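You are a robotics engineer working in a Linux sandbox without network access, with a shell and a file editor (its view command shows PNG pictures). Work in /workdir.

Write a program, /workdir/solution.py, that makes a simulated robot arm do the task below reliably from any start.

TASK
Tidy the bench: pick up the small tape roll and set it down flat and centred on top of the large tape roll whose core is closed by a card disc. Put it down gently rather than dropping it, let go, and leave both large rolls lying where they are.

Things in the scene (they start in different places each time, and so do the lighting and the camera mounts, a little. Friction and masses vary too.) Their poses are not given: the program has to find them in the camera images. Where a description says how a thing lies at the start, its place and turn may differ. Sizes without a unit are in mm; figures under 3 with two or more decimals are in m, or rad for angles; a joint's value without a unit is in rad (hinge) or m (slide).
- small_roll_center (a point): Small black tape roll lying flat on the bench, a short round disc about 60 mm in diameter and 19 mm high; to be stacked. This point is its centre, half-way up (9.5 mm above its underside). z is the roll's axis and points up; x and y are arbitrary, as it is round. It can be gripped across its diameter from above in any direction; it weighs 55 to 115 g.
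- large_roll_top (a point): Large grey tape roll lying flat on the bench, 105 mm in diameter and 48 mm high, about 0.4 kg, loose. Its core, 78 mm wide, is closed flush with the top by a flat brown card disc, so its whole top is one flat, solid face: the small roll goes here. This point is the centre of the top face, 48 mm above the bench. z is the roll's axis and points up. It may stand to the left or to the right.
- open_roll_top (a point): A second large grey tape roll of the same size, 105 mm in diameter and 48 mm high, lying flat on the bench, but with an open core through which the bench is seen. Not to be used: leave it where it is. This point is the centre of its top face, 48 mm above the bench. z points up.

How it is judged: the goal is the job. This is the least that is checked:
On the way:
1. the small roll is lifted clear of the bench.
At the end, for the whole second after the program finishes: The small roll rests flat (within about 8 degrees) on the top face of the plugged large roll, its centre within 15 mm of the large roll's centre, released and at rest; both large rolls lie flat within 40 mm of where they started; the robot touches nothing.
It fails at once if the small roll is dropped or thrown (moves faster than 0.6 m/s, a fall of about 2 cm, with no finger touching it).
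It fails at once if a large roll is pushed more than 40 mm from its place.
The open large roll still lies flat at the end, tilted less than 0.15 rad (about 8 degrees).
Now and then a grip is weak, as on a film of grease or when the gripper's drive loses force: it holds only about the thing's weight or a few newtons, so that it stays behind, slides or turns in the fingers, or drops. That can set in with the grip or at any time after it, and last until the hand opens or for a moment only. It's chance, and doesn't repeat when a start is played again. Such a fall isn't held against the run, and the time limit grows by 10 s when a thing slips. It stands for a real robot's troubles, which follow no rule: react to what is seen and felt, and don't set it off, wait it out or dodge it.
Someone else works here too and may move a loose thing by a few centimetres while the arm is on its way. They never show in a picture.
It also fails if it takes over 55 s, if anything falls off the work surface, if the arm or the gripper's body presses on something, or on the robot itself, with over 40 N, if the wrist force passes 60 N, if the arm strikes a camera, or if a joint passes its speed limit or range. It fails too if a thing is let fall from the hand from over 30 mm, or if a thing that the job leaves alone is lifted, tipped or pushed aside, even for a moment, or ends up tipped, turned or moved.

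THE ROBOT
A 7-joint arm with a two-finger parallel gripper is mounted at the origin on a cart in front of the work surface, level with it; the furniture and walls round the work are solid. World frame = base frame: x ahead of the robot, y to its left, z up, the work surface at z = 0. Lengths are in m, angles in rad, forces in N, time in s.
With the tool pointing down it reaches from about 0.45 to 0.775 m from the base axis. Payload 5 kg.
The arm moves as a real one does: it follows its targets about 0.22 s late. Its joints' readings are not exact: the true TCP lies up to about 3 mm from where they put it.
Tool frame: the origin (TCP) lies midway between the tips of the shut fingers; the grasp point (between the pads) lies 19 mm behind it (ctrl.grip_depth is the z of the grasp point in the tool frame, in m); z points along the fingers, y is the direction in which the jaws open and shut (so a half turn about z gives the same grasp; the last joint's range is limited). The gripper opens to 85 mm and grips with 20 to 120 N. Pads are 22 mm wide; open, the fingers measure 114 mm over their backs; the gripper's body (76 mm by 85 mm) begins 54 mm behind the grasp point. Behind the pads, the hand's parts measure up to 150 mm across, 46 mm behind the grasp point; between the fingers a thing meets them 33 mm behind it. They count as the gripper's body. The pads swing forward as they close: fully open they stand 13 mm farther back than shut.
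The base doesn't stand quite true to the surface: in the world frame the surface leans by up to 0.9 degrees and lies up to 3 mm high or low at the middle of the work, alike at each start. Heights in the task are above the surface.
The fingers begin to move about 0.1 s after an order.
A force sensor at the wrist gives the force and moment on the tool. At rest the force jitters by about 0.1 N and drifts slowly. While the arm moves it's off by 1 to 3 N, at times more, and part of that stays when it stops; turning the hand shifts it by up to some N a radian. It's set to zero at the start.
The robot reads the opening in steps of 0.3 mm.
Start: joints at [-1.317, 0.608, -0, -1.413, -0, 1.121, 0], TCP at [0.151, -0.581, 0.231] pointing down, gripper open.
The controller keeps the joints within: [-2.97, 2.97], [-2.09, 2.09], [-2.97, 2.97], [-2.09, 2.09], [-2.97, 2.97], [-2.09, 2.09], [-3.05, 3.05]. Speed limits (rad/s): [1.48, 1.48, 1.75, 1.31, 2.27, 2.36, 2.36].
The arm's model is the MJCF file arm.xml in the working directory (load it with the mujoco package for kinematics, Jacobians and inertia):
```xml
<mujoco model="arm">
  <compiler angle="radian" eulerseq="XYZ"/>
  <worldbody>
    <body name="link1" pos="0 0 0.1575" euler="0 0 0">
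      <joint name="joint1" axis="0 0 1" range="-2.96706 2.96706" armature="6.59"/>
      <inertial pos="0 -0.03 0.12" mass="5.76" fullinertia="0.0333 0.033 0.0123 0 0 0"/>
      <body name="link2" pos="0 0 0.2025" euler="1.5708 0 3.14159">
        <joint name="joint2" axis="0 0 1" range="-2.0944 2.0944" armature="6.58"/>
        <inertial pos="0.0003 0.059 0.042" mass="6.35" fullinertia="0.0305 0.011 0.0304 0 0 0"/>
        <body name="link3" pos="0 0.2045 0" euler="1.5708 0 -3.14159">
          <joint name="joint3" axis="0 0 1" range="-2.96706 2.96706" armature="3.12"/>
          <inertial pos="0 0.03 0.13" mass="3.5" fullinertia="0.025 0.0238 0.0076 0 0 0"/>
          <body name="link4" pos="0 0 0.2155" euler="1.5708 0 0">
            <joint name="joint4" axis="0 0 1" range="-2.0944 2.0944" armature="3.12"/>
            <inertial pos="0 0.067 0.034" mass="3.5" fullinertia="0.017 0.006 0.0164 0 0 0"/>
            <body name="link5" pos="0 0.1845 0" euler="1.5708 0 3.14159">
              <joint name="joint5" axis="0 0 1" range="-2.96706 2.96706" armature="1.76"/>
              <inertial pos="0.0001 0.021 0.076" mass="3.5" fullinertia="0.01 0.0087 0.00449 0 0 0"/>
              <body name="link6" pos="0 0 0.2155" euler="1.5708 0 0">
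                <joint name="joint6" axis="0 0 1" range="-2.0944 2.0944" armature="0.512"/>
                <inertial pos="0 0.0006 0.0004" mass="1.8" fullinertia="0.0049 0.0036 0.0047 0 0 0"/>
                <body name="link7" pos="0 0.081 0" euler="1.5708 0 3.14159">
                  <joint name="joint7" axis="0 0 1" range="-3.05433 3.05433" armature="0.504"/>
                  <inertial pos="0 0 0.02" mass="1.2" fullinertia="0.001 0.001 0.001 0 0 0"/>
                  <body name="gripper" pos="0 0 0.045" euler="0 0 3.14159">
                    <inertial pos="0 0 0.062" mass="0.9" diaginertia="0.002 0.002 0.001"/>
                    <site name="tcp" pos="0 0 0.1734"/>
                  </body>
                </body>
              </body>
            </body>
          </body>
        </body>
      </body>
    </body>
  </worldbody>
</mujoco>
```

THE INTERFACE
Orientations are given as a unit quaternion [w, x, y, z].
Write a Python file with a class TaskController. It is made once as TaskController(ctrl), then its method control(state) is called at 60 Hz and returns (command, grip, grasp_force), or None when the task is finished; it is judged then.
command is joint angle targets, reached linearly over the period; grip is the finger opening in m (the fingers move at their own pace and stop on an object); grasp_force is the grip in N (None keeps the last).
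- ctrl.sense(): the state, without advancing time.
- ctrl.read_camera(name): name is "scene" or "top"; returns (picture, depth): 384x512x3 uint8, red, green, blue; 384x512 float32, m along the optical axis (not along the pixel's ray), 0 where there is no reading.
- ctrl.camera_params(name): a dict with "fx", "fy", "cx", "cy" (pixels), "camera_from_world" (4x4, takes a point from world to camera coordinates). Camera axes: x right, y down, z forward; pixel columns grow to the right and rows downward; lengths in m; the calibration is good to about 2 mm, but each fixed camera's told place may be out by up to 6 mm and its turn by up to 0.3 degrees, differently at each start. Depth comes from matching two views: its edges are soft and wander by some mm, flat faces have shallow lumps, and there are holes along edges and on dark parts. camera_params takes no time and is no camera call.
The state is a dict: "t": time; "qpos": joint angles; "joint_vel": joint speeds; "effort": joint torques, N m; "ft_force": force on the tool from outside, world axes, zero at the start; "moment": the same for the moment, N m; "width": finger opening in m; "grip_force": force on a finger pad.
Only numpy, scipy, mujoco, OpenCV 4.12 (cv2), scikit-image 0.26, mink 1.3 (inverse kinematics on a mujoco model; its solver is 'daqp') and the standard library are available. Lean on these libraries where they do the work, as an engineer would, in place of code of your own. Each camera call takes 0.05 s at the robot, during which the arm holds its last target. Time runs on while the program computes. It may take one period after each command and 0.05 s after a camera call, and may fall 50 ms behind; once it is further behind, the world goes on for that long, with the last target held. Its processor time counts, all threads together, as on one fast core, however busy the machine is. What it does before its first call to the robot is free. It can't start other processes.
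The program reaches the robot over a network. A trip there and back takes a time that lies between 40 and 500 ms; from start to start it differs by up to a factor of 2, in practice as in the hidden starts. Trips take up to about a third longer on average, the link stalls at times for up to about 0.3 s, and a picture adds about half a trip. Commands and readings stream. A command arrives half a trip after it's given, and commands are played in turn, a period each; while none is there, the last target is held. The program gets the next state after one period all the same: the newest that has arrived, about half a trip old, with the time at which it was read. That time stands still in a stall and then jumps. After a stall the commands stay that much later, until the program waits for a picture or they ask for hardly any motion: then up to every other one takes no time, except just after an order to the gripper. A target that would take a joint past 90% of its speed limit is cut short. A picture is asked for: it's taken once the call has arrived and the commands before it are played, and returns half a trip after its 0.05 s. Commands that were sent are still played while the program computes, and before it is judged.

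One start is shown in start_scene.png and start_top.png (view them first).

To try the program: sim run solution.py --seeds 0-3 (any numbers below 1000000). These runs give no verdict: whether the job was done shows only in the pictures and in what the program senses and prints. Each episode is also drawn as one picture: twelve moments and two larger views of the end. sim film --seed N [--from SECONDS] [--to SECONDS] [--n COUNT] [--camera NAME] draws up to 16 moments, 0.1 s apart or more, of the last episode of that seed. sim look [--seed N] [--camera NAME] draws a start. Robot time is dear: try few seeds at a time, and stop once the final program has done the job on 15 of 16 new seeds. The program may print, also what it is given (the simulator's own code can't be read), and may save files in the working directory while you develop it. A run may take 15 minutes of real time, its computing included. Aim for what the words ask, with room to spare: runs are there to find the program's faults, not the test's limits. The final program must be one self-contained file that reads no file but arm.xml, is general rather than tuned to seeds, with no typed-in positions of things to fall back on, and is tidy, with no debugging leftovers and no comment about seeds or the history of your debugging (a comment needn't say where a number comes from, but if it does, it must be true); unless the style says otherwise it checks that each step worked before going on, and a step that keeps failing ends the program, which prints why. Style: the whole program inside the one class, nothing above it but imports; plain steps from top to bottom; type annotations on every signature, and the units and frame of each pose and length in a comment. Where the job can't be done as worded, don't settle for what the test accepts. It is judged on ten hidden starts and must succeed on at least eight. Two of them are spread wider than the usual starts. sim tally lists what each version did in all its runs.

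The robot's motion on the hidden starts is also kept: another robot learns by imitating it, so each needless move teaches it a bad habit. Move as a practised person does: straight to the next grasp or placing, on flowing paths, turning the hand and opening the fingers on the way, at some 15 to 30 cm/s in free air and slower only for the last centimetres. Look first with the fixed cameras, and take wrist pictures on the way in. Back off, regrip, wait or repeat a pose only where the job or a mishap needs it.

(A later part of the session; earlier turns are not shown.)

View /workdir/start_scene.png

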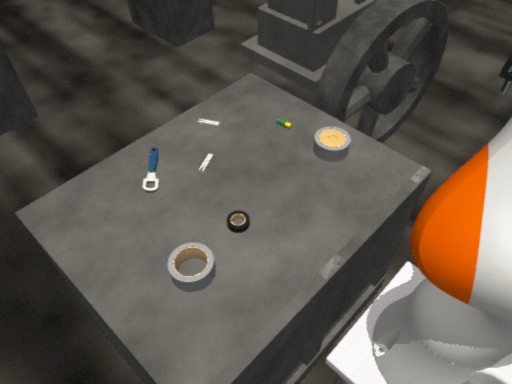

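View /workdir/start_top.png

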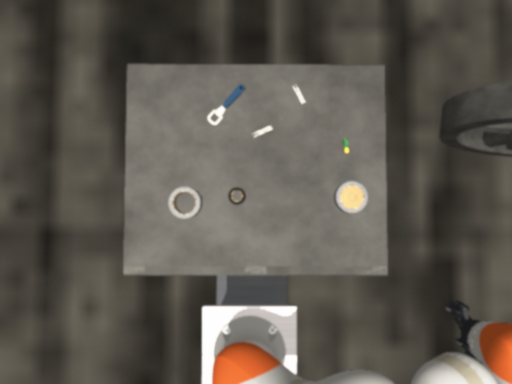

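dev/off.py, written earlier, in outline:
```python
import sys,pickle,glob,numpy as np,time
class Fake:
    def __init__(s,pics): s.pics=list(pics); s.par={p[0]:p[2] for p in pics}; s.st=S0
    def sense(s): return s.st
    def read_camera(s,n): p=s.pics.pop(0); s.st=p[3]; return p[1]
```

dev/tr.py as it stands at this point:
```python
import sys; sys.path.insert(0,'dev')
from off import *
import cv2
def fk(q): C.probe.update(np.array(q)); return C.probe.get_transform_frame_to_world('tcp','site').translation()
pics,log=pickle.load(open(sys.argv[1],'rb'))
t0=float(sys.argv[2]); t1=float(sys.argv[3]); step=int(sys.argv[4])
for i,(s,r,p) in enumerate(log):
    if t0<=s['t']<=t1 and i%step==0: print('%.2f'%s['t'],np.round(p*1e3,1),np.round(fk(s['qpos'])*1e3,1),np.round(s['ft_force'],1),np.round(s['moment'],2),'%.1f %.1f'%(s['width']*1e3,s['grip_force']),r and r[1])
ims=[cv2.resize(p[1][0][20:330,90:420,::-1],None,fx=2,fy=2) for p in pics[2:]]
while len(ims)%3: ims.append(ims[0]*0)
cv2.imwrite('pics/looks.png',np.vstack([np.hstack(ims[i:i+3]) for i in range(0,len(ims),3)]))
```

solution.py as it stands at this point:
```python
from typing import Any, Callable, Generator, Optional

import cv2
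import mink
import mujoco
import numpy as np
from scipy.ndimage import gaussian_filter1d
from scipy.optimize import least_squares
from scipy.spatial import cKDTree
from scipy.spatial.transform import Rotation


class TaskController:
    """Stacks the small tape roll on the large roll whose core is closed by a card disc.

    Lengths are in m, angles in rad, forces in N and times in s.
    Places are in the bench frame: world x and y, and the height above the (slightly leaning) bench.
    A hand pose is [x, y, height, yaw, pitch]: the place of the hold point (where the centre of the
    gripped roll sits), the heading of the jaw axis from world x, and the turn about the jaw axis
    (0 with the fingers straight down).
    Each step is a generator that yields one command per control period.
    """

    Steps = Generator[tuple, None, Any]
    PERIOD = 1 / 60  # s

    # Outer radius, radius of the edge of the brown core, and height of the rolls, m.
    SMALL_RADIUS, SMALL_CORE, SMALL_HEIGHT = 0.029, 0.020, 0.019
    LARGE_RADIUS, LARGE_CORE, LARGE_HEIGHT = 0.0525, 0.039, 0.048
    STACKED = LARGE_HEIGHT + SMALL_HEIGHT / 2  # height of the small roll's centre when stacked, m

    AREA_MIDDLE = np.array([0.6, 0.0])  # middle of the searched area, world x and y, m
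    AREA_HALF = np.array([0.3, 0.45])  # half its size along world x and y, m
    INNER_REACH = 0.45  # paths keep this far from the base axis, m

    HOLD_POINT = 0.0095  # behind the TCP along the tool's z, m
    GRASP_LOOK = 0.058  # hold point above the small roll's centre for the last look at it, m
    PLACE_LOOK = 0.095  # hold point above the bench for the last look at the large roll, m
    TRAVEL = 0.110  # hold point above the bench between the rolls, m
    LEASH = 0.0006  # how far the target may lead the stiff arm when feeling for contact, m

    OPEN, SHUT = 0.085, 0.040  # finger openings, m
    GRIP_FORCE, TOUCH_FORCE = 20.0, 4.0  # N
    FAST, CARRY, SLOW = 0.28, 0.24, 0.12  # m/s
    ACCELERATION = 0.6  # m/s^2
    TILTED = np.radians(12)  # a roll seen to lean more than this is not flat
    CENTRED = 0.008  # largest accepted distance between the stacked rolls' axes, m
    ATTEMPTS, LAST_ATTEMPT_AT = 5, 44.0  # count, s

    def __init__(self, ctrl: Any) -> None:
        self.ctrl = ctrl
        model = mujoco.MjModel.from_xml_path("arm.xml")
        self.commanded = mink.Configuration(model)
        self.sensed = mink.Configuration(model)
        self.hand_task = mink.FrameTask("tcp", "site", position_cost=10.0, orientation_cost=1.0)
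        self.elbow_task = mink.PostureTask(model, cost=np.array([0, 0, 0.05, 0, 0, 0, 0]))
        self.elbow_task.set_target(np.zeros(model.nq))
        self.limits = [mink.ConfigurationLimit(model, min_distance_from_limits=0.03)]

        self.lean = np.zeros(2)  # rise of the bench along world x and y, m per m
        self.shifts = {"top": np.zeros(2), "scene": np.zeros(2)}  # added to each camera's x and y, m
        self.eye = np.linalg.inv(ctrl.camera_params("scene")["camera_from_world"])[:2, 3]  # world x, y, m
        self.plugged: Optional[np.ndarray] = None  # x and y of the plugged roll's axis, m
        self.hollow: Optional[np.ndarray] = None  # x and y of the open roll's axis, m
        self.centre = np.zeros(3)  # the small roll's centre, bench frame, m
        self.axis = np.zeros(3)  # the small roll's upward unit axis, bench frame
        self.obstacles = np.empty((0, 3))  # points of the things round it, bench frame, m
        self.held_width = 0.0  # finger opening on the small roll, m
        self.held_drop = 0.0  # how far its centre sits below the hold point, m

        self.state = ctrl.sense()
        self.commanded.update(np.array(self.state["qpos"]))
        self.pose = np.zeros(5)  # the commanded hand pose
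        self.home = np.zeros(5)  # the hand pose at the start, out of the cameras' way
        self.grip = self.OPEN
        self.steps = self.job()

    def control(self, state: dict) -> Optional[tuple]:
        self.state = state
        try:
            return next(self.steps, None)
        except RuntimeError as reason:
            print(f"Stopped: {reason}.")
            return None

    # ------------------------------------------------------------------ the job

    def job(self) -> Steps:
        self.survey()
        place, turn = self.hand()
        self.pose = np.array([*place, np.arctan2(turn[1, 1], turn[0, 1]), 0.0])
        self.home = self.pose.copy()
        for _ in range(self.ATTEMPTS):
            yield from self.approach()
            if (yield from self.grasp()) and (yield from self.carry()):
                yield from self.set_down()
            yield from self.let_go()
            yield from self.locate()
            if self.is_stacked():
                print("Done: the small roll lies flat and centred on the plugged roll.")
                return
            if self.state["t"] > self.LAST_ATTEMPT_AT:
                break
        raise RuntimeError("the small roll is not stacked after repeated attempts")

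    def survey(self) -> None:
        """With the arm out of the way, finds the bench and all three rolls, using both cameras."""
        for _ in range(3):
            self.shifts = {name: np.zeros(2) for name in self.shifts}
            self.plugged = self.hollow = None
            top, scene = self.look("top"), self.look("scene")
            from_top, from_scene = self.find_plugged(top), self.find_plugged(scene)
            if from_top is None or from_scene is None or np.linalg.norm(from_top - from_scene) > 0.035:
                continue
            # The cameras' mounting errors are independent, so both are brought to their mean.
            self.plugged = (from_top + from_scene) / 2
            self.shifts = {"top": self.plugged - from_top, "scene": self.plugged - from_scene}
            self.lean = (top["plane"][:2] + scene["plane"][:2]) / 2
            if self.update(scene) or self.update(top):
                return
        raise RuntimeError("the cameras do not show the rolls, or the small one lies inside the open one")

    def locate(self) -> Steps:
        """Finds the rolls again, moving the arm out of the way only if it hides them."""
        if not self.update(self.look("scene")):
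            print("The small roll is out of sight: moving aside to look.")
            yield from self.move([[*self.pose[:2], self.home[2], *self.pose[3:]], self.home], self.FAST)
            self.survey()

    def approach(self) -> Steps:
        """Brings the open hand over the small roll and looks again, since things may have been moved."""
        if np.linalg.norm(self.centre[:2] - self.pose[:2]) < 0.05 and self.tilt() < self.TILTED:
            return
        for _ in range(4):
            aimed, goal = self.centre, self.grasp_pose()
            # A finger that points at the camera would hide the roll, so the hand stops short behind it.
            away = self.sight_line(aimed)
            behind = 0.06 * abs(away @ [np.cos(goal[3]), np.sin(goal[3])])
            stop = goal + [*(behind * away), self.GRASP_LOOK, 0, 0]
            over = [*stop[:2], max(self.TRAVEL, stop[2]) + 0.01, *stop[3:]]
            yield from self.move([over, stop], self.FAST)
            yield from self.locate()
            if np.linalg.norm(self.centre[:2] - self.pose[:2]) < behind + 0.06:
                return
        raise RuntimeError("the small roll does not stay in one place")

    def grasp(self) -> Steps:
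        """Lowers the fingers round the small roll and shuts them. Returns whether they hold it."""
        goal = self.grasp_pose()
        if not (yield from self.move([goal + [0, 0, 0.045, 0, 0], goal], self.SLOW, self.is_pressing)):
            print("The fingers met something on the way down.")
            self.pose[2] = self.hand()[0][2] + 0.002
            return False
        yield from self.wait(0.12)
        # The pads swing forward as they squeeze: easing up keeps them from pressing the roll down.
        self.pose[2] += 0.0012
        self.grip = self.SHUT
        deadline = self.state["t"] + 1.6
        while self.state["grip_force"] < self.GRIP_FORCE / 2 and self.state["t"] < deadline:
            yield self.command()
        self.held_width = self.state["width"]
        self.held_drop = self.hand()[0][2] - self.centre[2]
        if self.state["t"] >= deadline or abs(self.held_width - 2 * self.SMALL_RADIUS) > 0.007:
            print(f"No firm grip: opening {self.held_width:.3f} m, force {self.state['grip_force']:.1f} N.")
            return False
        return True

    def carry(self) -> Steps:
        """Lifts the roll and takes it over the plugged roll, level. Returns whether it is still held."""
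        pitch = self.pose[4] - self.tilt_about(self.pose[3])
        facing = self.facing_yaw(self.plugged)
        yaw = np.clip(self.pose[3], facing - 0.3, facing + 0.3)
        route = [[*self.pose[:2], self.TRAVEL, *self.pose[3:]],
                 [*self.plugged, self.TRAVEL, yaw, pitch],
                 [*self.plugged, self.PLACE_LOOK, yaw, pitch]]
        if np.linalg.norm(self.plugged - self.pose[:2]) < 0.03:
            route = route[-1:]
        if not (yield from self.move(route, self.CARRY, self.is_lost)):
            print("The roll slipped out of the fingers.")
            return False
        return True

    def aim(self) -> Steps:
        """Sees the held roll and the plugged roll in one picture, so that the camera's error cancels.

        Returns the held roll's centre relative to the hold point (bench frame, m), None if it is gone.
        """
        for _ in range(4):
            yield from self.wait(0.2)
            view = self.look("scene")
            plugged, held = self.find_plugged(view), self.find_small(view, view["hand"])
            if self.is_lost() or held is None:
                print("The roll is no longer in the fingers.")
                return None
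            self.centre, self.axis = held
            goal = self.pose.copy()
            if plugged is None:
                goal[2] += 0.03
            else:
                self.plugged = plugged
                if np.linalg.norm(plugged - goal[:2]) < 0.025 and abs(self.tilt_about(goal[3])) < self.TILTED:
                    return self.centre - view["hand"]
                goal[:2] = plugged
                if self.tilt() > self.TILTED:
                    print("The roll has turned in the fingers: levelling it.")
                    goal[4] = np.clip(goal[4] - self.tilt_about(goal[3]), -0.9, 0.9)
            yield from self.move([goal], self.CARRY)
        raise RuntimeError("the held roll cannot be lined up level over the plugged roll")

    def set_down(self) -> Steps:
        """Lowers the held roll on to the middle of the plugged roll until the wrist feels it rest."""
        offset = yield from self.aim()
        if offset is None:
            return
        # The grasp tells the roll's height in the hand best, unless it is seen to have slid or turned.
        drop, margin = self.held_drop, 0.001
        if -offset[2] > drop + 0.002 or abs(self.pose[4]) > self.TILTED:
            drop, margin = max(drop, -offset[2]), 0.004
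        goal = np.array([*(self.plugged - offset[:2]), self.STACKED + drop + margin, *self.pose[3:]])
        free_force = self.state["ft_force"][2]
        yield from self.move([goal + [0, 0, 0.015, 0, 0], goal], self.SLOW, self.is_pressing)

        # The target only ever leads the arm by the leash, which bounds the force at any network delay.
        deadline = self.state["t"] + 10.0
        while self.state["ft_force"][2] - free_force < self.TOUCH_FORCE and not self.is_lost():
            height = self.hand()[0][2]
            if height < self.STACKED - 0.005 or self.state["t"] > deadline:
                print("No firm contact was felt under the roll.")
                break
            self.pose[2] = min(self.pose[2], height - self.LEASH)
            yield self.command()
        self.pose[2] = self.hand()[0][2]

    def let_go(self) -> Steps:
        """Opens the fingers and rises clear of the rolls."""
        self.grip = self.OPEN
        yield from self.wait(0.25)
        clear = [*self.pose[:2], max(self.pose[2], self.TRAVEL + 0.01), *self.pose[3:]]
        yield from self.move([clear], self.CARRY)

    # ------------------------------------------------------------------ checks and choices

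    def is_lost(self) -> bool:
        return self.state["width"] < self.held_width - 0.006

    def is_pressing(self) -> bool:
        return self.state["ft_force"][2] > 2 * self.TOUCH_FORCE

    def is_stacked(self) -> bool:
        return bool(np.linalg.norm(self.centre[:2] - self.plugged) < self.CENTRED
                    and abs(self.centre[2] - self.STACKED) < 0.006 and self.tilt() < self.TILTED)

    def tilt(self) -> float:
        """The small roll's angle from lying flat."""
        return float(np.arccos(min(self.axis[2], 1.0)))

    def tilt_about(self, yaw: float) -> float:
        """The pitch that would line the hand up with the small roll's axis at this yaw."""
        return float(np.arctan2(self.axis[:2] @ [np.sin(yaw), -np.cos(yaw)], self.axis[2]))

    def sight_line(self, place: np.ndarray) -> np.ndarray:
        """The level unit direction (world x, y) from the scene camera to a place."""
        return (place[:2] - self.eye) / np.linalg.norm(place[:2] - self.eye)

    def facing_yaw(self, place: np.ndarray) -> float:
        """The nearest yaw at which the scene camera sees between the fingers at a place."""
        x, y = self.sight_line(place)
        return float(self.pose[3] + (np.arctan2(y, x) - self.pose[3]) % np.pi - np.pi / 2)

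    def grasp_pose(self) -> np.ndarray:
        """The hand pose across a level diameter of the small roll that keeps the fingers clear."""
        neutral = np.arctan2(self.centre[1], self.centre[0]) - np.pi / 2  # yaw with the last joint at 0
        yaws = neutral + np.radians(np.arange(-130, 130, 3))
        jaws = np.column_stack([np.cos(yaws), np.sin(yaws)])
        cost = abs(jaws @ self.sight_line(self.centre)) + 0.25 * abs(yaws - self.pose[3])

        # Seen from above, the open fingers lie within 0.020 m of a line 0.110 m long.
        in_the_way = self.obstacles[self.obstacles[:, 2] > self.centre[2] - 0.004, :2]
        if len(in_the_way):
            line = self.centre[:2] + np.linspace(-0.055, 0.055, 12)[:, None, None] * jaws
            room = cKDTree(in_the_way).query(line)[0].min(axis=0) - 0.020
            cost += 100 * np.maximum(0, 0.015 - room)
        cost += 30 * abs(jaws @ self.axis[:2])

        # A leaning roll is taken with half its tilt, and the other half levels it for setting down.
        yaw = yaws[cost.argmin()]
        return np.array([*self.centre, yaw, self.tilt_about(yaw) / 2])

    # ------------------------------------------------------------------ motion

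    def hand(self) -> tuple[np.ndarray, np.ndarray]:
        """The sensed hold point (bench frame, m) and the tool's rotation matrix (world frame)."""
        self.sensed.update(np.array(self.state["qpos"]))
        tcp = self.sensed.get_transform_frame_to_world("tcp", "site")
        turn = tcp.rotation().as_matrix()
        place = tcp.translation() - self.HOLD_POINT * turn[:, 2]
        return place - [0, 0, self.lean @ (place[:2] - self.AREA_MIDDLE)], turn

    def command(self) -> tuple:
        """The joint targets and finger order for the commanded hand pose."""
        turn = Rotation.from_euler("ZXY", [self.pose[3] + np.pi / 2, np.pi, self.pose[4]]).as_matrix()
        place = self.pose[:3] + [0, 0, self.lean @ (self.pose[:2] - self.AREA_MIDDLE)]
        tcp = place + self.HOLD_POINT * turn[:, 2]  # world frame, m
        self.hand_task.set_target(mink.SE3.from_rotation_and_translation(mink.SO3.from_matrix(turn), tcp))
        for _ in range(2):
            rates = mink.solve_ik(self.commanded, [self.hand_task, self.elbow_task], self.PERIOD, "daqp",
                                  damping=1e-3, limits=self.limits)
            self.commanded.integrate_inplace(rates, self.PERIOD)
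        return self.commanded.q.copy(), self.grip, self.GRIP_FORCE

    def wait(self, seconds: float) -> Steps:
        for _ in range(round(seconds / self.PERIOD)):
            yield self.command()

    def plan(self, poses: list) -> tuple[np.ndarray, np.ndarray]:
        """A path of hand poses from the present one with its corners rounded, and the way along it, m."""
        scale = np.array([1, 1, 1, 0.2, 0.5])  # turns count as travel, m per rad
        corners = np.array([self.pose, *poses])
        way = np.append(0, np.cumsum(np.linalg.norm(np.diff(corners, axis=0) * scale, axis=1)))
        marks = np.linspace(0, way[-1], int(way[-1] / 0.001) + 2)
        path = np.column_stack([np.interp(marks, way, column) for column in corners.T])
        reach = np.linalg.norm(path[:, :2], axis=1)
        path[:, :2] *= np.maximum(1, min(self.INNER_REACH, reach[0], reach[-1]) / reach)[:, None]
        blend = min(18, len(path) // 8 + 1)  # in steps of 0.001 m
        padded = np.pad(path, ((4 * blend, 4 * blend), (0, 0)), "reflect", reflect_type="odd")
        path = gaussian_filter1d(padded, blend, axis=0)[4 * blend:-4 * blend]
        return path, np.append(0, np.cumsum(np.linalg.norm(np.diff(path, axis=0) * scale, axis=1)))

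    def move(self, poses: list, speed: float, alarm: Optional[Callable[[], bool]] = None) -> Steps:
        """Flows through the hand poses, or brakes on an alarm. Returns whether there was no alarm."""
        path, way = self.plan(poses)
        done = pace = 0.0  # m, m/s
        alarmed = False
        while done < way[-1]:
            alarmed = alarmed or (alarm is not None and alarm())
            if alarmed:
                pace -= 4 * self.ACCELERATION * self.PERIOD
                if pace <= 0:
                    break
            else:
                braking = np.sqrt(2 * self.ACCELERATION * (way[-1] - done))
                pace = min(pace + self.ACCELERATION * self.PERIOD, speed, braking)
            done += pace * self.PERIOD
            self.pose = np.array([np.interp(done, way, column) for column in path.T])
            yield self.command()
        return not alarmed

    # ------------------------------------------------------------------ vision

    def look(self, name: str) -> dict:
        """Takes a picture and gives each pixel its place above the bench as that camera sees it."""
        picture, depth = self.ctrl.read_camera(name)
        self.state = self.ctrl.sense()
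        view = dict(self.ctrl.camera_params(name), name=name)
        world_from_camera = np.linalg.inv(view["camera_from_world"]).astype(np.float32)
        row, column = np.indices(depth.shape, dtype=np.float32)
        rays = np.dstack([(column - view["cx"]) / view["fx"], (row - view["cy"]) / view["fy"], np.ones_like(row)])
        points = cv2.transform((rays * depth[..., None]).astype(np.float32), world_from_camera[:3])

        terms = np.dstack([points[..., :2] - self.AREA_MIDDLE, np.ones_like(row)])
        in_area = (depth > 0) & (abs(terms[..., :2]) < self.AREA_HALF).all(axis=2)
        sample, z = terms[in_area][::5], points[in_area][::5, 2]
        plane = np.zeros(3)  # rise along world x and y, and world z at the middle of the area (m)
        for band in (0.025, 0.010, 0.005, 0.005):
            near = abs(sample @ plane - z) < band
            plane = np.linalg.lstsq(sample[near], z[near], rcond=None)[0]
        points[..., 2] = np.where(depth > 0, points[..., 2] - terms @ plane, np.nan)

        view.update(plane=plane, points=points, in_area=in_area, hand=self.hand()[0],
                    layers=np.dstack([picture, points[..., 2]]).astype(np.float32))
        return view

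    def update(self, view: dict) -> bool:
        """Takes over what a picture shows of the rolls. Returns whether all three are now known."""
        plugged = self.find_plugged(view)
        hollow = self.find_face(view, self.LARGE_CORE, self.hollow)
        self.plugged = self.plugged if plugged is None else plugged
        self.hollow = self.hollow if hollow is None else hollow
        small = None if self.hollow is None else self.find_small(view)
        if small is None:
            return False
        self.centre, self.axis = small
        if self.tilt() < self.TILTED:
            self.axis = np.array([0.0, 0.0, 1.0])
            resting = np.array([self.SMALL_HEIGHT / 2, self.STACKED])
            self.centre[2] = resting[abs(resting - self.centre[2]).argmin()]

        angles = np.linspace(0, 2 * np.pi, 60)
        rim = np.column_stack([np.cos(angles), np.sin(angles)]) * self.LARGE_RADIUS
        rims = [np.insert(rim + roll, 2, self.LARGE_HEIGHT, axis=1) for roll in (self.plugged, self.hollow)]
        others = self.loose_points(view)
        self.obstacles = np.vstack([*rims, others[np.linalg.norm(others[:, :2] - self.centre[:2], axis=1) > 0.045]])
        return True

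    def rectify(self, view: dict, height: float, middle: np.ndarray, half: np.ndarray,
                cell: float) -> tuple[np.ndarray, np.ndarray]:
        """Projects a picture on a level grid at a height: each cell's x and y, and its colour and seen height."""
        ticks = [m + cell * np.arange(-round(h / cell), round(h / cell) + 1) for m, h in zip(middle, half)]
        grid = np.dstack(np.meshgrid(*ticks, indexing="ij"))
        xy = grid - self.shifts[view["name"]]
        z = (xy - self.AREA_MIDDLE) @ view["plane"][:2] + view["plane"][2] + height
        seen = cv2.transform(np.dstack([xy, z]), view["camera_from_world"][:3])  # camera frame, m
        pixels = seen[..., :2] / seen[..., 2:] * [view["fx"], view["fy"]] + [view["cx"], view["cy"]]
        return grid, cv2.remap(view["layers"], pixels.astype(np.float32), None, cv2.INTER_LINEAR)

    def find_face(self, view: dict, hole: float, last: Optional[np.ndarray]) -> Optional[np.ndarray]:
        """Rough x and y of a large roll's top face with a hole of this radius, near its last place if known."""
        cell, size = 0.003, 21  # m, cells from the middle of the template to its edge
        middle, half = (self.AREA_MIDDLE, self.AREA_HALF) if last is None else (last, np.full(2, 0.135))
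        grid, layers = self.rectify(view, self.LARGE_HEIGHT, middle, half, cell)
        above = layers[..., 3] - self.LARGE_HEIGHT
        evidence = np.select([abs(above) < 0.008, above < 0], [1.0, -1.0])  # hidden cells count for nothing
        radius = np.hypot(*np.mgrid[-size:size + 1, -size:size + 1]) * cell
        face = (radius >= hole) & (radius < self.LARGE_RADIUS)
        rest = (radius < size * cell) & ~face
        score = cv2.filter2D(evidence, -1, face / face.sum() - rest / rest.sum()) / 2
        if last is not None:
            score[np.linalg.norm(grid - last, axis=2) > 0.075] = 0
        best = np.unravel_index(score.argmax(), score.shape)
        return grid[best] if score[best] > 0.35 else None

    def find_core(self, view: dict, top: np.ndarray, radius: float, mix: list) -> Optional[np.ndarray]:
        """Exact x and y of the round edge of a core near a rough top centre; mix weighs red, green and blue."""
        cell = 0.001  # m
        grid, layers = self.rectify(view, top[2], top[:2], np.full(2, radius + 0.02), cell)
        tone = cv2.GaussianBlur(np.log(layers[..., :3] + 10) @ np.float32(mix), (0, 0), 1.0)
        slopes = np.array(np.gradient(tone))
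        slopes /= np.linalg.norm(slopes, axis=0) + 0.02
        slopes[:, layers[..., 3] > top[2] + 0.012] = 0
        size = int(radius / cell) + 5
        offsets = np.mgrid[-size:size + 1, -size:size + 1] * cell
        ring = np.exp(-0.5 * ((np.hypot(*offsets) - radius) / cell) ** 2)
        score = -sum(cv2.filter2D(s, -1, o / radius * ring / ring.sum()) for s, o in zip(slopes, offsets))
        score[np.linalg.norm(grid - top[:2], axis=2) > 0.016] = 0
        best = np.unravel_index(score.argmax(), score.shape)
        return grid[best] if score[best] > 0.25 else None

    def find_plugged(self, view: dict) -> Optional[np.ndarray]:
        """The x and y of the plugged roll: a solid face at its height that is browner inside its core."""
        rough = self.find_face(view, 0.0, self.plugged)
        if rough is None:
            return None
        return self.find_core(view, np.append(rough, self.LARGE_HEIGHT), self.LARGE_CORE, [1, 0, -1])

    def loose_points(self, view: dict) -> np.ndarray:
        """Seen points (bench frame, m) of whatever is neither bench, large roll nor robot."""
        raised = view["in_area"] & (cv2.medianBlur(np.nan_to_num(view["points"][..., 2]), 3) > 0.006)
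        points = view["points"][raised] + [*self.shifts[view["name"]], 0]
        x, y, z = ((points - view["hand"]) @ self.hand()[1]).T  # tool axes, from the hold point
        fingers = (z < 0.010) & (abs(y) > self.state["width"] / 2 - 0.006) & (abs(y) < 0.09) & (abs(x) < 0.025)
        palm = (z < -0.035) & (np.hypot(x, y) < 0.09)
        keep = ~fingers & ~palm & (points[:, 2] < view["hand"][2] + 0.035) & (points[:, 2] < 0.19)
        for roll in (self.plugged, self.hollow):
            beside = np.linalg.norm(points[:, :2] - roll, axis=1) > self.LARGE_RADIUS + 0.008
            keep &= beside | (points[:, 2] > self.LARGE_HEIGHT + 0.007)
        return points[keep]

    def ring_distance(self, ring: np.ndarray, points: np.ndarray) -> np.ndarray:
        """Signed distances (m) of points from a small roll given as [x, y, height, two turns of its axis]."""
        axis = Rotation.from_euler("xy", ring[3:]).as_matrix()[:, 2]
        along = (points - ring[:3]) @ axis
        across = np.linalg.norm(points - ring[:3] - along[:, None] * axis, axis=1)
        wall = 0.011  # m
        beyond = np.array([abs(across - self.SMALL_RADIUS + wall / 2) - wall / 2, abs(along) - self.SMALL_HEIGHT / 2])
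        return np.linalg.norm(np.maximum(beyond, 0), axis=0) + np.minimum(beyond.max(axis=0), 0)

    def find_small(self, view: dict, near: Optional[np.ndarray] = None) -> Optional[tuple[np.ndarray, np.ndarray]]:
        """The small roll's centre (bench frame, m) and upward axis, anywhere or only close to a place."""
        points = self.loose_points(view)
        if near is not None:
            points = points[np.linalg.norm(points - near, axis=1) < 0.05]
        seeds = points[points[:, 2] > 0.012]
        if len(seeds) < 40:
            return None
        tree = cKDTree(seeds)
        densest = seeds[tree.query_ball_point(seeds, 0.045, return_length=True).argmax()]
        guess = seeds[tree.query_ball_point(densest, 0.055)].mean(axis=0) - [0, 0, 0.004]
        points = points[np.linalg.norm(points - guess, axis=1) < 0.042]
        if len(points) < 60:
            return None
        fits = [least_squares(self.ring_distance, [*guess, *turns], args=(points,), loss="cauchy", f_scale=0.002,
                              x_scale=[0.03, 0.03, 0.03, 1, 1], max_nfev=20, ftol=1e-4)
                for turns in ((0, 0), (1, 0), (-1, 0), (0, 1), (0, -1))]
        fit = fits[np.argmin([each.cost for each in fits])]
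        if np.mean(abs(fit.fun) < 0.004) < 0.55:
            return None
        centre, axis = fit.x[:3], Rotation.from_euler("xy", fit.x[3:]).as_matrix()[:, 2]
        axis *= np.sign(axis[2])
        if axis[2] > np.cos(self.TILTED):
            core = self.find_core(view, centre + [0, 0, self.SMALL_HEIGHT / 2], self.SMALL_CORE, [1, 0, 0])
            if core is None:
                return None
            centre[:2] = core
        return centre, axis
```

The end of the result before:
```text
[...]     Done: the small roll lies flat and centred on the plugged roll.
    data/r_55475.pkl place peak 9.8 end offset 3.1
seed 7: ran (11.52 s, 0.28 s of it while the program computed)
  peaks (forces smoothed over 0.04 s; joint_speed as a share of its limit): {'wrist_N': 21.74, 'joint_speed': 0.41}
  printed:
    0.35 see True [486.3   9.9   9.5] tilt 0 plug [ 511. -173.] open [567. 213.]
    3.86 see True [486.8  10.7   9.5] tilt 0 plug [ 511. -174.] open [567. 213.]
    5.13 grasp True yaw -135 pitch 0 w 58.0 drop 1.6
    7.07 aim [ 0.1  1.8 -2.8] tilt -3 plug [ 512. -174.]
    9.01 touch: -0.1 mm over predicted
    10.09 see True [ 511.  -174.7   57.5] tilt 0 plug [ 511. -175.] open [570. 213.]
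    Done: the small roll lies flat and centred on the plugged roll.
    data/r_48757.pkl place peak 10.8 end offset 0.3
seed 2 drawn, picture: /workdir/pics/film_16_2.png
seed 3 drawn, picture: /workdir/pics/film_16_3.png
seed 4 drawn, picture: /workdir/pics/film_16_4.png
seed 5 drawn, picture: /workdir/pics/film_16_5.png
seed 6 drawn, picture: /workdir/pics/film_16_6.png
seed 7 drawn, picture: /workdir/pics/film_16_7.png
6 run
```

```bash
cd /workdir; cat > dev/obs.py <<'E'
import sys; sys.path.insert(0,'dev')
from off import *
for f in sys.argv[1:]:
    pics,log=pickle.load(open(f,'rb')); F=Fake(pics); C=TaskController(F); C.survey()
    for k in range(2):
        o=C.obstacles-C.centre*[1,1,0]; o=o[np.linalg.norm(o[:,:2],axis=1)<.095]; print(f,len(o)); print((o[:25]*1e3).round().astype(int).tolist())
        C.update(C.look('scene'))
E
python3 dev/obs.py data/r_16403.pkl data/r_55475.pkl data/r_48757.pkl
cat > dev/tr.py <<'E'
import sys; sys.path.insert(0,'dev')
from off import *
import cv2
pics,log=pickle.load(open(sys.argv[1],'rb')); C=TaskController(Fake(pics)); C.survey()
t0=float(sys.argv[2]); t1=float(sys.argv[3]); step=int(sys.argv[4])
for i,(s,r,p) in enumerate(log):
    C.state=s
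    if t0<=s['t']<=t1 and i%step==0: print('%.2f'%s['t'],np.round(p[:3]*1e3,1),np.degrees(p[3:]).round(),np.round(C.hand()[0]*1e3,1),np.round(s['ft_force'],1),'%.1f %.1f'%(s['width']*1e3,s['grip_force']),r and r[1])
ims=[cv2.resize(p[1][0][20:330,90:420,::-1],None,fx=2,fy=2) for p in pics[2:]]
while len(ims)%3: ims.append(ims[0]*0)
cv2.imwrite('pics/looks.png',np.vstack([np.hstack(ims[i:i+3]) for i in range(0,len(ims),3)]))
E
python3 dev/tr.py data/r_24123.pkl 4.95 5.6 1;  python3 dev/tr.py data/r_24123.pkl 7.6 9.9 4
```

```text
data/r_16403.pkl 0
[]
data/r_16403.pkl 31
[[89, -4, 109], [89, -10, 105], [46, -81, 22], [19, -58, 60], [43, -82, 19], [27, -70, 41], [4, -50, 74], [30, -77, 29], [7, -58, 61], [-4, -50, 75], [32, -83, 18], [28, -82, 22], [16, -75, 37], [88, 16, 39], [94, 8, 28], [57, 5, 34], [-19, -62, 33], [-11, -74, 16], [62, -2, 15], [-10, -71, 15], [50, 8, 29], [62, -6, 8], [56, 17, 28], [44, 13, 35], [59, -3, 9]]
data/r_55475.pkl 0
[]
data/r_55475.pkl 22
[[90, 1, 103], [87, 4, 103], [-19, -70, 111], [39, -22, 104], [65, 10, 102], [39, -83, 40], [92, -23, 32], [88, -18, 35], [84, -14, 33], [-30, -60, 81], [81, -10, 35], [-30, -57, 72], [70, -6, 35], [53, 11, 64], [71, -11, 26], [65, -8, 33], [66, -14, 26], [-26, -43, 65], [-26, -51, 58], [-16, -74, 28], [-20, -64, 37], [-11, -84, 10]]
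data/r_48757.pkl 0
[]
data/r_48757.pkl 59
[[51, -33, 80], [69, -55, 45], [59, -48, 59], [52, -44, 67], [50, -46, 67], [50, -50, 63], [57, -61, 49], [56, -64, 47], [51, -63, 52], [47, -62, 55], [44, -63, 57], [43, -65, 56], [48, -75, 44], [72, -17, 58], [80, -24, 43], [19, -91, 33], [16, -87, 36], [-25, -61, 90], [-26, -61, 86], [70, -14, 39], [86, -33, 9], [71, -14, 33], [83, -30, 10], [-24, -64, 67], [-4, -93, 26]]
4.96 [435.2   6.1  10.7] [-150.    0.] [435.2   6.1  13.4] [ 0.1  0.2 -0.4] 79.5 0.0 0.04
4.97 [435.2   6.1  10.7] [-150.    0.] [435.2   6.1  13. ] [ 0.2  0.1 -0.4] 77.3 0.0 0.04
4.99 [435.2   6.1  10.7] [-150.    0.] [435.2   6.1  12.7] [ 0.3  0.1 -0.4] 75.1 0.0 0.04
5.01 [435.2   6.1  10.7] [-150.    0.] [435.2   6.1  12.5] [ 0.2  0.4 -0.4] 72.9 0.0 0.04
5.02 [435.2   6.1  10.7] [-150.    0.] [435.2   6.1  12.3] [ 0.4  0.2 -0.3] 71.8 0.0 0.04
5.03 [435.2   6.1  10.7] [-150.    0.] [435.2   6.1  12.1] [ 0.3  0.4 -0.4] 69.3 0.0 0.04
5.05 [435.2   6.1  10.7] [-150.    0.] [435.2   6.1  11.9] [ 0.4  0.4 -0.4] 67.1 0.0 0.04
5.06 [435.2   6.1  10.7] [-150.    0.] [435.2   6.1  11.8] [2.3 1.4 0.2] 65.7 0.5 0.04
5.07 [435.2   6.1  10.7] [-150.    0.] [435.2   6.1  11.8] [ 1.1  0.6 -0. ] 64.6 0.0 0.04
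5.08 [435.2   6.1  10.7] [-150.    0.] [435.2   6.1  11.6] [ 0.4  0.5 -0.3] 62.4 0.1 0.04
5.13 [435.2   6.1  10.9] [-150.    0.] [435.2   6.1  11.4] [-4.1 -0.  27.5] 58.0 17.1 0.04
5.15 [435.2   6.1  11.2] [-150.    0.] [435.2   6.1  11.4] [-4.8  0.3 27.7] 58.0 17.0 0.04
5.17 [435.2   6.1  11.7] [-150.    0.] [435.2   6.1  11.4] [-5.   0.1 29.1] 58.0 17.2 0.04
5.18 [435.2   6.1  12.4] [-150.    0.] [435.2   6.1  11.3] [-5.4  0.  30.8] 58.0 17.3 0.04
5.20 [435.2   6.1  13.2] [-150.    0.] [435.2   6.1  11.3] [-5.1 -0.6 28.5] 58.0 17.1 0.04
5.22 [435.2   6.1  14.2] [-150.    0.] [435.2   6.1  11.3] [-5.  -0.1 29.8] 58.0 17.3 0.04
5.22 [435.2   6.1  15.4] [-150.    0.] [435.2   6.1  11.3] [-5.2  0.  31.1] 58.0 17.4 0.04
5.24 [435.2   6.1  16.7] [-150.    0.] [435.2   6.   11.3] [-5.6  0.  32.8] 58.0 17.5 0.04
5.26 [435.2   6.1  18.2] [-150.    0.] [435.2   6.1  11.3] [-5.9 -0.1 34.1] 58.0 17.6 0.04
5.28 [435.2   6.1  19.9] [-150.    0.] [435.2   6.   11.3] [-6.1 -0.1 35.1] 58.0 17.7 0.04
5.29 [435.2   6.1  21.7] [-150.    0.] [435.2   6.1  11.2] [-6.1 -0.1 35.1] 58.0 17.7 0.04
5.31 [435.2   6.1  23.7] [-150.    0.] [435.2   6.   11.2] [-6.3 -0.1 35.8] 58.0 17.8 0.04
5.33 [435.2   6.1  25.9] [-150.    0.] [435.2   6.   11.2] [-5.1 -0.3 29.3] 58.0 17.3 0.04
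5.34 [435.2   6.1  28.2] [-150.    0.] [435.2   6.   11.2] [-5.6 -0.3 31.5] 58.0 17.5 0.04
5.35 [435.2   6.1  30.7] [-150.    0.] [435.2   6.   11.2] [-5.6 -0.2 32.5] 58.0 17.6 0.04
5.37 [435.2   6.1  33.4] [-150.    0.] [435.2   6.   11.2] [-5.8 -0.1 33.3] 58.0 17.7 0.04
5.38 [435.2   6.1  36.2] [-150.    0.] [435.3   6.   11.2] [-5.9 -0.1 34. ] 58.0 17.7 0.04
5.39 [435.2   6.1  39.2] [-150.    0.] [435.2   6.1  11.2] [-6.  -0.2 34.3] 58.0 17.8 0.04
5.40 [435.2   6.1  42.4] [-150.    0.] [435.2   6.   11.2] [-5.9 -0.1 34.4] 58.0 17.8 0.04
5.42 [435.2   6.1  45.7] [-150.    0.] [435.2   6.1  11.2] [-5.8 -0.  34.2] 58.0 17.8 0.04
5.43 [435.2   6.1  49.2] [-150.    0.] [435.2   6.   11.2] [-5.8  0.  33.1] 58.0 17.7 0.04
5.47 [435.2   6.1  52.9] [-150.    0.] [435.2   6.   11.3] [-4.2 -0.3 22.3] 58.0 16.8 0.04
5.49 [435.2   6.1  56.7] [-150.    0.] [435.2   6.   11.4] [-2.8 -0.2 15.6] 57.7 17.9 0.04
5.51 [435.2   6.1  60.7] [-150.    0.] [435.2   6.1  11.5] [-1.  -0.1  5.6] 57.7 20.1 0.04
5.53 [435.2   6.1  64.7] [-150.    0.] [435.2   6.   11.7] [ 0.4  0.2 -2. ] 57.7 21.7 0.04
5.54 [435.2   6.   68.7] [-150.    0.] [435.2   6.   12. ] [ 0.3  0.1 -2. ] 57.7 21.6 0.04
5.56 [435.2   6.   72.7] [-150.    0.] [435.2   6.1  12.4] [ 0.3  0.4 -2. ] 57.7 21.6 0.04
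5.58 [435.3   5.9  76.7] [-150.    0.] [435.1   6.1  12.9] [ 0.5  0.3 -1.8] 57.7 21.6 0.04
5.59 [435.4   5.7  80.7] [-150.    0.] [435.1   6.1  13.5] [ 0.6  0.5 -1.9] 57.7 21.6 0.04
7.74 [ 582.6 -285.4   92.6] [-150.    0.] [ 581.1 -283.3   96.1] [ 0.6 -0.2 -1.1] 57.7 21.6 0.04
7.82 [ 583.8 -286.2   87.8] [-150.    0.] [ 581.5 -284.1   95.6] [ 0.8 -0.1 -1.1] 57.7 21.6 0.04
7.88 [ 585.5 -287.3   80.6] [-150.    0.] [ 581.8 -284.5   95.2] [ 1.1  0.2 -0.7] 57.7 21.6 0.04
7.93 [ 586.7 -288.    72.7] [-150.    0.] [ 582.  -284.8   94.7] [ 0.4  0.7 -0.4] 57.7 21.6 0.04
8.02 [ 586.9 -288.2   65.7] [-150.    0.] [ 582.7 -285.3   92.5] [0.  0.5 0.3] 57.7 21.6 0.04
8.08 [ 586.9 -288.2   61.5] [-150.    0.] [ 583.6 -286.    88.9] [ 0.2 -0.1 -0.3] 57.7 21.6 0.04
8.15 [ 586.9 -288.2   60.4] [-150.    0.] [ 584.7 -286.7   83.7] [ 0.5 -0.7 -0.1] 57.7 21.6 0.04
8.20 [ 586.9 -288.2   60.4] [-150.    0.] [ 585.3 -287.1   79.3] [ 0.8 -0.3 -0.9] 57.7 21.6 0.04
8.28 [ 586.9 -288.2   60.4] [-150.    0.] [ 586.  -287.6   72.6] [ 0.5  0.4 -1.2] 57.7 21.6 0.04
8.33 [ 586.9 -288.2   60.4] [-150.    0.] [ 586.3 -287.8   68.5] [ 0.2  0.7 -1.7] 57.7 21.6 0.04
8.42 [ 586.9 -288.2   60.4] [-150.    0.] [ 586.5 -288.    64.6] [-0.1  0.1 -1.5] 57.7 21.6 0.04
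8.47 [ 586.9 -288.2   60.4] [-150.    0.] [ 586.7 -288.    63. ] [ 0.1  0.3 -1.2] 57.7 21.6 0.04
8.55 [ 586.9 -288.2   60.4] [-150.    0.] [ 586.8 -288.1   61.8] [ 0.3  0.1 -1.2] 57.7 21.6 0.04
8.61 [ 586.9 -288.2   60.4] [-150.    0.] [ 586.8 -288.1   61.2] [ 0.4 -0.1 -1.1] 57.7 21.6 0.04
8.68 [ 586.9 -288.2   60.2] [-150.    0.] [ 586.9 -288.1   60.8] [ 0.4 -0.2 -0.9] 57.7 21.6 0.04
8.74 [ 586.9 -288.2   60. ] [-150.    0.] [ 586.9 -288.2   60.6] [ 0.4 -0.1 -1. ] 57.7 21.6 0.04
8.80 [ 586.9 -288.2   59.9] [-150.    0.] [ 586.9 -288.2   60.5] [ 0.5 -0.1 -0.8] 57.7 21.6 0.04
8.88 [ 586.9 -288.2   59.8] [-150.    0.] [ 586.9 -288.2   60.4] [ 0.4 -0.3 -0.8] 57.7 21.6 0.04
8.95 [ 586.9 -288.2   59.7] [-150.    0.] [ 586.9 -288.2   60.3] [ 0.4 -0.1 -0.4] 57.7 21.6 0.04
9.02 [ 586.9 -288.2   59.5] [-150.    0.] [ 586.9 -288.2   60.1] [-0.   0.2  1.9] 57.7 21.8 0.04
9.07 [ 586.9 -288.2   60.1] [-150.    0.] [ 586.9 -288.2   60.1] [-0.5  0.2  4. ] 57.7 22.0 0.085
9.15 [ 586.9 -288.2   60.1] [-150.    0.] [ 587.  -288.2   60.1] [-1.   0.7  7.2] 57.7 22.3 0.085
9.21 [ 586.9 -288.2   60.1] [-150.    0.] [ 587.  -288.2   60. ] [-1.4  0.9  9.2] 57.7 22.4 0.085
9.27 [ 586.9 -288.2   60.1] [-150.    0.] [ 587.  -288.2   60. ] [-1.2  0.7  8.1] 57.7 22.3 0.085
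9.35 [ 586.9 -288.2   61.1] [-150.    0.] [ 586.9 -288.2   59.9] [ 0.2 -0.1  0.2] 65.7 0.0 0.085
9.42 [ 586.9 -288.2   64.8] [-150.    0.] [ 586.9 -288.2   60. ] [ 0.3 -0.1  0.1] 75.1 0.0 0.085
9.48 [ 586.9 -288.2   71.1] [-150.    0.] [ 586.9 -288.2   60. ] [ 0.4 -0.2  0.4] 83.6 0.0 0.085
9.54 [ 586.9 -288.2   80.1] [-150.    0.] [ 586.9 -288.2   60.2] [ 0.3 -0.2  0.1] 85.0 0.0 0.085
9.61 [ 586.9 -288.2   91.8] [-150.    0.] [ 586.9 -288.2   61. ] [ 0.5 -0.4 -0.6] 85.0 0.0 0.085
9.65 [ 586.9 -288.2  103. ] [-150.    0.] [ 586.8 -288.2   62.2] [ 0.7 -0.3 -0.5] 85.0 0.0 0.085
9.74 [ 586.9 -288.2  111.5] [-150.    0.] [ 586.8 -288.1   67.2] [ 0.3 -0.5 -0.8] 85.0 0.0 0.085
9.78 [ 586.9 -288.2  117.2] [-150.    0.] [ 586.8 -288.2   70.9] [ 0.5 -0.2 -0.8] 85.0 0.0 0.085
9.88 [ 586.9 -288.2  119.9] [-150.    0.] [ 587.  -288.2   82.9] [-0.5 -0.4  0.2] 85.0 0.0 0.085
```

```bash
cd /workdir; python3 - <<'E'
s=open('solution.py').read()
def R(a,b):
    global s
    assert s.count(a)==1,a
    s=s.replace(a,b)
R("        self.obstacles = np.empty((0, 3))  # points of the things round it, bench frame, m\n","        self.clutter = np.empty((0, 3))  # points of the other things on the bench, bench frame, m\n")
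R("""            if self.update(scene) or self.update(top):
                return
""","""            if self.update(scene) or self.update(top):
                others = self.loose_points(scene)
                self.clutter = others[np.linalg.norm(others[:, :2] - self.centre[:2], axis=1) > 0.045]
                return
""")
R("""
        angles = np.linspace(0, 2 * np.pi, 60)
        rim = np.column_stack([np.cos(angles), np.sin(angles)]) * self.LARGE_RADIUS
        rims = [np.insert(rim + roll, 2, self.LARGE_HEIGHT, axis=1) for roll in (self.plugged, self.hollow)]
        others = self.loose_points(view)
        self.obstacles = np.vstack([*rims, others[np.linalg.norm(others[:, :2] - self.centre[:2], axis=1) > 0.045]])
""","")
R("""        in_the_way = self.obstacles[self.obstacles[:, 2] > self.centre[2] - 0.004, :2]
        if len(in_the_way):
            line = self.centre[:2] + np.linspace(-0.055, 0.055, 12)[:, None, None] * jaws
            room = cKDTree(in_the_way).query(line)[0].min(axis=0) - 0.020
            cost += 100 * np.maximum(0, 0.015 - room)
""","""        if self.centre[2] < self.LARGE_HEIGHT:
            line = self.centre[:2] + np.linspace(-0.055, 0.055, 12)[:, None, None] * jaws
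            gaps = [np.linalg.norm(line - roll, axis=2) - self.LARGE_RADIUS for roll in (self.plugged, self.hollow)]
            gaps.append(cKDTree(self.clutter[:, :2]).query(line)[0])
            room = np.min(gaps, axis=(0, 1)) - 0.020
            cost += 100 * np.maximum(0, 0.015 - room)
""")
R("""        raised = view["in_area"] & (cv2.medianBlur(np.nan_to_num(view["points"][..., 2]), 3) > 0.006)
""","""        height = cv2.medianBlur(np.nan_to_num(view["points"][..., 2]), 3)
        on_edge = cv2.morphologyEx(height, cv2.MORPH_GRADIENT, np.ones((3, 3), np.uint8)) > 0.020
        raised = view["in_area"] & (height > 0.006) & ~on_edge
""")
R("""        goal = self.grasp_pose()
        if not (""","""        goal = self.grasp_pose() - [0, 0, 0.002, 0, 0]
        if not (""")
R("""        # The pads swing forward as they squeeze: easing up keeps them from pressing the roll down.
        self.pose[2] += 0.0012
        self.grip = self.SHUT
        deadline = self.state["t"] + 1.6
""","""        self.grip = self.SHUT
        yield from self.wait(0.13)
        # The pads swing forward as they squeeze: easing up keeps them from pressing the roll down.
        self.pose[2] += 0.003
        deadline = self.state["t"] + 1.5
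""")
R("self.wait(0.2)\n","self.wait(0.33)\n")
R("LEASH = 0.0006","LEASH = 0.0008")
R("""        drop, margin = self.held_drop, 0.001
        if -offset[2] > drop + 0.002 or abs(self.pose[4]) > self.TILTED:
            drop, margin = max(drop, -offset[2]), 0.004
        goal = np.array([*(self.plugged - offset[:2]), self.STACKED + drop + margin, *self.pose[3:]])
""","""        slid = max(0.0, -offset[2] - self.held_drop - 0.001)
        margin = 0.0008 + 0.2 * slid + (0.003 if abs(self.pose[4]) > 0.1 else 0.0)
        goal = np.array([*(self.plugged - offset[:2]), self.STACKED + self.held_drop + slid + margin, *self.pose[3:]])
""")
open('solution.py','w').write(s)
E
python3 dev/off.py data/r*.pkl -v | grep -A3 -B0 -E "fit|held" | grep -E "fit|held"; sim run dev/wrap.py --seeds 8-15
```

```text
      fit 347 [ 0.5521  0.0026  0.0092  0.0014 -0.0364] 0.8530259365994236
      fit 309 [ 0.5685 -0.0067  0.0083 -0.0179  0.0192] 0.9320388349514563
      fit 152 [ 0.5526 -0.173   0.0959  0.0413  0.0878] 0.8881578947368421
 held [ 0.555 -0.184] (array([ 0.5586, -0.18  ,  0.0959]), array([ 0.0876, -0.0413,  0.9953]))
      fit 253 [ 0.555  -0.1837  0.0558  0.0347 -0.0464] 0.9407114624505929
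      fit 378 [0.4364 0.0079 0.0092 0.0319 0.0051] 0.9259259259259259
      fit 350 [ 0.4362  0.0091  0.0078 -0.0239  0.0022] 0.9171428571428571
      fit 95 [ 0.5764 -0.2783  0.0953 -0.1032  0.0569] 1.0
 held [ 0.583 -0.286] (array([ 0.5764, -0.2793,  0.0953]), array([0.0566, 0.103 , 0.9931]))
      fit 195 [ 0.5855 -0.286   0.0544  0.0365 -0.0276] 0.9384615384615385
      fit 298 [ 0.5549 -0.0629  0.0082 -0.0148  0.002 ] 0.8959731543624161
      fit 262 [ 0.5539 -0.064   0.0075  0.0257 -0.0017] 0.9351145038167938
      fit 232 [0.5218 0.1407 0.0937 0.0307 0.0078] 0.9870689655172413
 held [0.521  0.1435] (array([0.5228, 0.1407, 0.0937]), array([ 0.0078, -0.0307,  0.9995]))
      fit 345 [ 0.5203  0.1469  0.0563 -0.0149 -0.0138] 0.9565217391304348
      fit 309 [ 0.5081 -0.0788  0.0081  0.0411 -0.0386] 0.9061488673139159
      fit 273 [ 0.4951 -0.0575  0.0092  0.0816 -0.0055] 0.9230769230769231
      fit 94 [ 0.6191 -0.1354  0.0935  0.0749  0.0141] 0.925531914893617
 held [ 0.6215 -0.143 ] (array([ 0.6181, -0.1394,  0.0935]), array([ 0.014 , -0.0749,  0.9971]))
      fit 226 [ 0.6229 -0.1428  0.0554  0.0291 -0.0202] 0.9469026548672567
      fit 333 [0.4873 0.0109 0.0081 0.0294 0.0065] 0.9279279279279279
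      fit 320 [ 0.4878  0.0117  0.0081  0.0195 -0.0008] 0.928125
      fit 119 [ 0.5123 -0.168   0.0942  0.0444 -0.0105] 0.9831932773109243
 held [ 0.512 -0.174] (array([ 0.5103, -0.17  ,  0.0942]), array([-0.0105, -0.0444,  0.999 ]))
      fit 243 [ 0.5129 -0.1745  0.0565 -0.0471 -0.0076] 0.9588477366255144
      fit 346 [ 0.4437 -0.0484  0.0097  0.0125 -0.0027] 0.8872832369942196
      fit 364 [ 0.4429 -0.049   0.0099 -0.0153 -0.0088] 0.8791208791208791
      fit 231 [ 0.588   0.2339  0.0928  0.0104 -0.0067] 0.9696969696969697
 held [0.5885 0.2355] (array([0.59  , 0.2309, 0.0928]), array([-0.0067, -0.0104,  0.9999]))
      fit 342 [0.589  0.2395 0.0552 0.023  0.0132] 0.9473684210526315
seed 8: ran (15.16 s, 0.28 s of it while the program computed)
  peaks (forces smoothed over 0.04 s; joint_speed as a share of its limit): {'wrist_N': 4.19, 'joint_speed': 0.57}; upsets: ['small_roll was moved 16 mm at 4.1 s']
  printed:
    0.50 see True [525.8 173.6   9.5] tilt 0 plug [654.5 166. ] open [ 519. -222.]
    4.82 see True [534.9 187.5   9.5] tilt 0 plug [655.5 166. ] open [ 522. -225.]
    6.18 grasp True yaw -123 pitch 0 w 58.0 drop -0.1
    8.06 aim [-0.6 -0.6 -0.4] tilt -0 plug [654.5 165. ]
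    No firm contact was felt under the roll.
    12.53 touch: -4.9 mm over predicted
    13.68 see True [656.4 164.5  57.5] tilt 0 plug [656.5 165. ] open [ 519. -222.]
    Done: the small roll lies flat and centred on the plugged roll.
    data/r_28336.pkl place peak 1.7 end offset 0.5
seed 9: ran (12.46 s, 0.28 s of it while the program computed)
  peaks (forces smoothed over 0.04 s; joint_speed as a share of its limit): {'wrist_N': 9.87, 'joint_speed': 0.57}; upsets: ['small_roll was moved 22 mm at 3.1 s']
  printed:
    0.51 see True [473.6  -8.2   9.5] tilt 0 plug [652. 175.] open [ 555. -228.]
    3.92 see True [454.7 -19.9   9.5] tilt 0 plug [652. 175.] open [ 552. -228.]
    5.33 grasp True yaw -142 pitch 0 w 58.0 drop -0.0
    7.88 aim [ 2.2  1.7 -1.3] tilt 1 plug [652. 175.]
    9.87 touch: -0.2 mm over predicted
    11.03 see True [651.8 175.7  57.5] tilt 0 plug [654. 174.] open [ 552. -228.]
    Done: the small roll lies flat and centred on the plugged roll.
    data/r_21713.pkl place peak 10.4 end offset 2.7
seed 10: ran (15.52 s, 0.27 s of it while the program computed)
  peaks (forces smoothed over 0.04 s; joint_speed as a share of its limit): {'wrist_N': 12.21, 'joint_speed': 0.44}
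  printed:
    0.37 see True [448.   38.6   9.5] tilt 0 plug [ 501.5 -270.5] open [591. 225.]
    3.95 see True [447.3  38.5   9.5] tilt 0 plug [ 501.5 -270.5] open [591. 225.]
    5.44 grasp True yaw -137 pitch 0 w 57.7 drop -0.4
    The roll has turned in the fingers: levelling it.
    The roll has turned in the fingers: levelling it.
    10.88 aim [-0.1  3.  -1.7] tilt -2 plug [ 501.5 -270.5]
    12.90 touch: 0.7 mm over predicted
    14.08 see True [ 503.  -271.3   57.5] tilt 0 plug [ 502.5 -272.5] open [591. 225.]
    Done: the small roll lies flat and centred on the plugged roll.
    data/r_37542.pkl place peak 12.6 end offset 1.3
seed 11: ran (12.72 s, 0.27 s of it while the program computed)
  peaks (forces smoothed over 0.04 s; joint_speed as a share of its limit): {'wrist_N': 11.2, 'joint_speed': 0.51}
  printed:
    0.53 see True [442.9 -54.8   9.5] tilt 0 plug [627.5 227.5] open [ 564. -243.]
    3.72 see True [442.5 -54.    9.5] tilt 0 plug [627.5 227.5] open [ 564. -243.]
    5.03 grasp True yaw -143 pitch 0 w 58.0 drop 0.4
    7.78 aim [-3.2 -4.  -3.6] tilt -2 plug [626.5 227.5]
    10.15 touch: 1.1 mm over predicted
    11.28 see True [627.1 226.7  57.5] tilt 0 plug [627.5 227.5] open [ 564. -243.]
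    Done: the small roll lies flat and centred on the plugged roll.
    data/r_36131.pkl place peak 12.1 end offset 0.9
seed 12: ran (13.59 s, 0.27 s of it while the program computed)
  peaks (forces smoothed over 0.04 s; joint_speed as a share of its limit): {'wrist_N': 20.2, 'joint_speed': 0.45}
  printed:
    0.57 see True [504.3 147.2   9.5] tilt 0 plug [ 504.5 -133.5] open [603. 246.]
    4.75 see True [504.3 147.6   9.5] tilt 0 plug [ 504.5 -133.5] open [603. 246.]
    6.09 grasp True yaw -120 pitch 0 w 57.7 drop -0.2
    8.67 aim [ 0.4  1.9 -0.3] tilt -0 plug [ 504.5 -134.5]
    10.88 touch: -0.9 mm over predicted
    12.13 see True [ 505.7 -136.7   57.5] tilt 0 plug [ 504.5 -133.5] open [603. 246.]
    Done: the small roll lies flat and centred on the plugged roll.
    data/r_50929.pkl place peak 20.6 end offset 3.4
seed 13: ran (13.33 s, 0.21 s of it while the program computed)
  peaks (forces smoothed over 0.04 s; joint_speed as a share of its limit): {'wrist_N': 8.83, 'joint_speed': 0.45}; upsets: ['small_roll was moved 32 mm at 3.2 s']
  printed:
    0.36 see True [515.9 116.6   9.5] tilt 0 plug [ 550. -291.] open [546. 246.]
    4.26 see True [498.5  89.2   9.5] tilt 0 plug [ 550. -291.] open [546. 246.]
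    5.66 grasp True yaw -132 pitch 0 w 58.0 drop -0.1
    8.57 aim [ 0.7  2.1 -4.3] tilt -1 plug [ 551. -293.]
    10.76 touch: 2.4 mm over predicted
    11.90 see True [ 551.7 -294.9   57.5] tilt 0 plug [ 552. -294.] open [546. 246.]
    Done: the small roll lies flat and centred on the plugged roll.
    data/r_14583.pkl place peak 8.4 end offset 0.9
seed 14: ran (14.46 s, 0.27 s of it while the program computed)
  peaks (forces smoothed over 0.04 s; joint_speed as a share of its limit): {'wrist_N': 4.67, 'joint_speed': 0.4}
  printed:
    0.37 see True [601.7  40.3   9.5] tilt 0 plug [637.5 330.5] open [ 543. -195.]
    4.08 see True [601.8  40.2   9.5] tilt 0 plug [637.5 330.5] open [ 543. -195.]
    5.33 grasp True yaw -129 pitch 0 w 58.0 drop -0.1
    7.86 aim [1.  3.6 7.1] tilt -2 plug [637.5 330.5]
    No firm contact was felt under the roll.
    11.92 touch: -4.9 mm over predicted
    13.04 see True [638.4 330.5  57.5] tilt 0 plug [638.5 330.5] open [ 543. -195.]
    Done: the small roll lies flat and centred on the plugged roll.
    data/r_15671.pkl place peak 2.2 end offset 0.1
seed 15: ran (12.77 s, 0.29 s of it while the program computed)
  peaks (forces smoothed over 0.04 s; joint_speed as a share of its limit): {'wrist_N': 15.74, 'joint_speed': 0.48}
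  printed:
    0.50 see True [431.3  98.3   9.5] tilt 0 plug [531.5 192. ] open [ 549. -147.]
    4.39 see True [431.   99.8   9.5] tilt 0 plug [530.5 191. ] open [ 552. -147.]
    5.84 grasp True yaw -162 pitch 0 w 58.0 drop -0.2
    7.94 aim [-0.8 -2.9  7.5] tilt -3 plug [530.5 192. ]
    10.03 touch: -0.3 mm over predicted
    11.31 see True [532.2 193.5  57.5] tilt 0 plug [531.5 191. ] open [ 549. -147.]
    Done: the small roll lies flat and centred on the plugged roll.
    data/r_21441.pkl place peak 17.0 end offset 2.6
seed 8 drawn, picture: /workdir/pics/film_24_8.png
seed 9 drawn, picture: /workdir/pics/film_24_9.png
seed 10 drawn, picture: /workdir/pics/film_24_10.png
seed 11 drawn, picture: /workdir/pics/film_24_11.png
seed 12 drawn, picture: /workdir/pics/film_24_12.png
seed 13 drawn, picture: /workdir/pics/film_24_13.png
seed 14 drawn, picture: /workdir/pics/film_24_14.png
seed 15 drawn, picture: /workdir/pics/film_24_15.png
8 run
```

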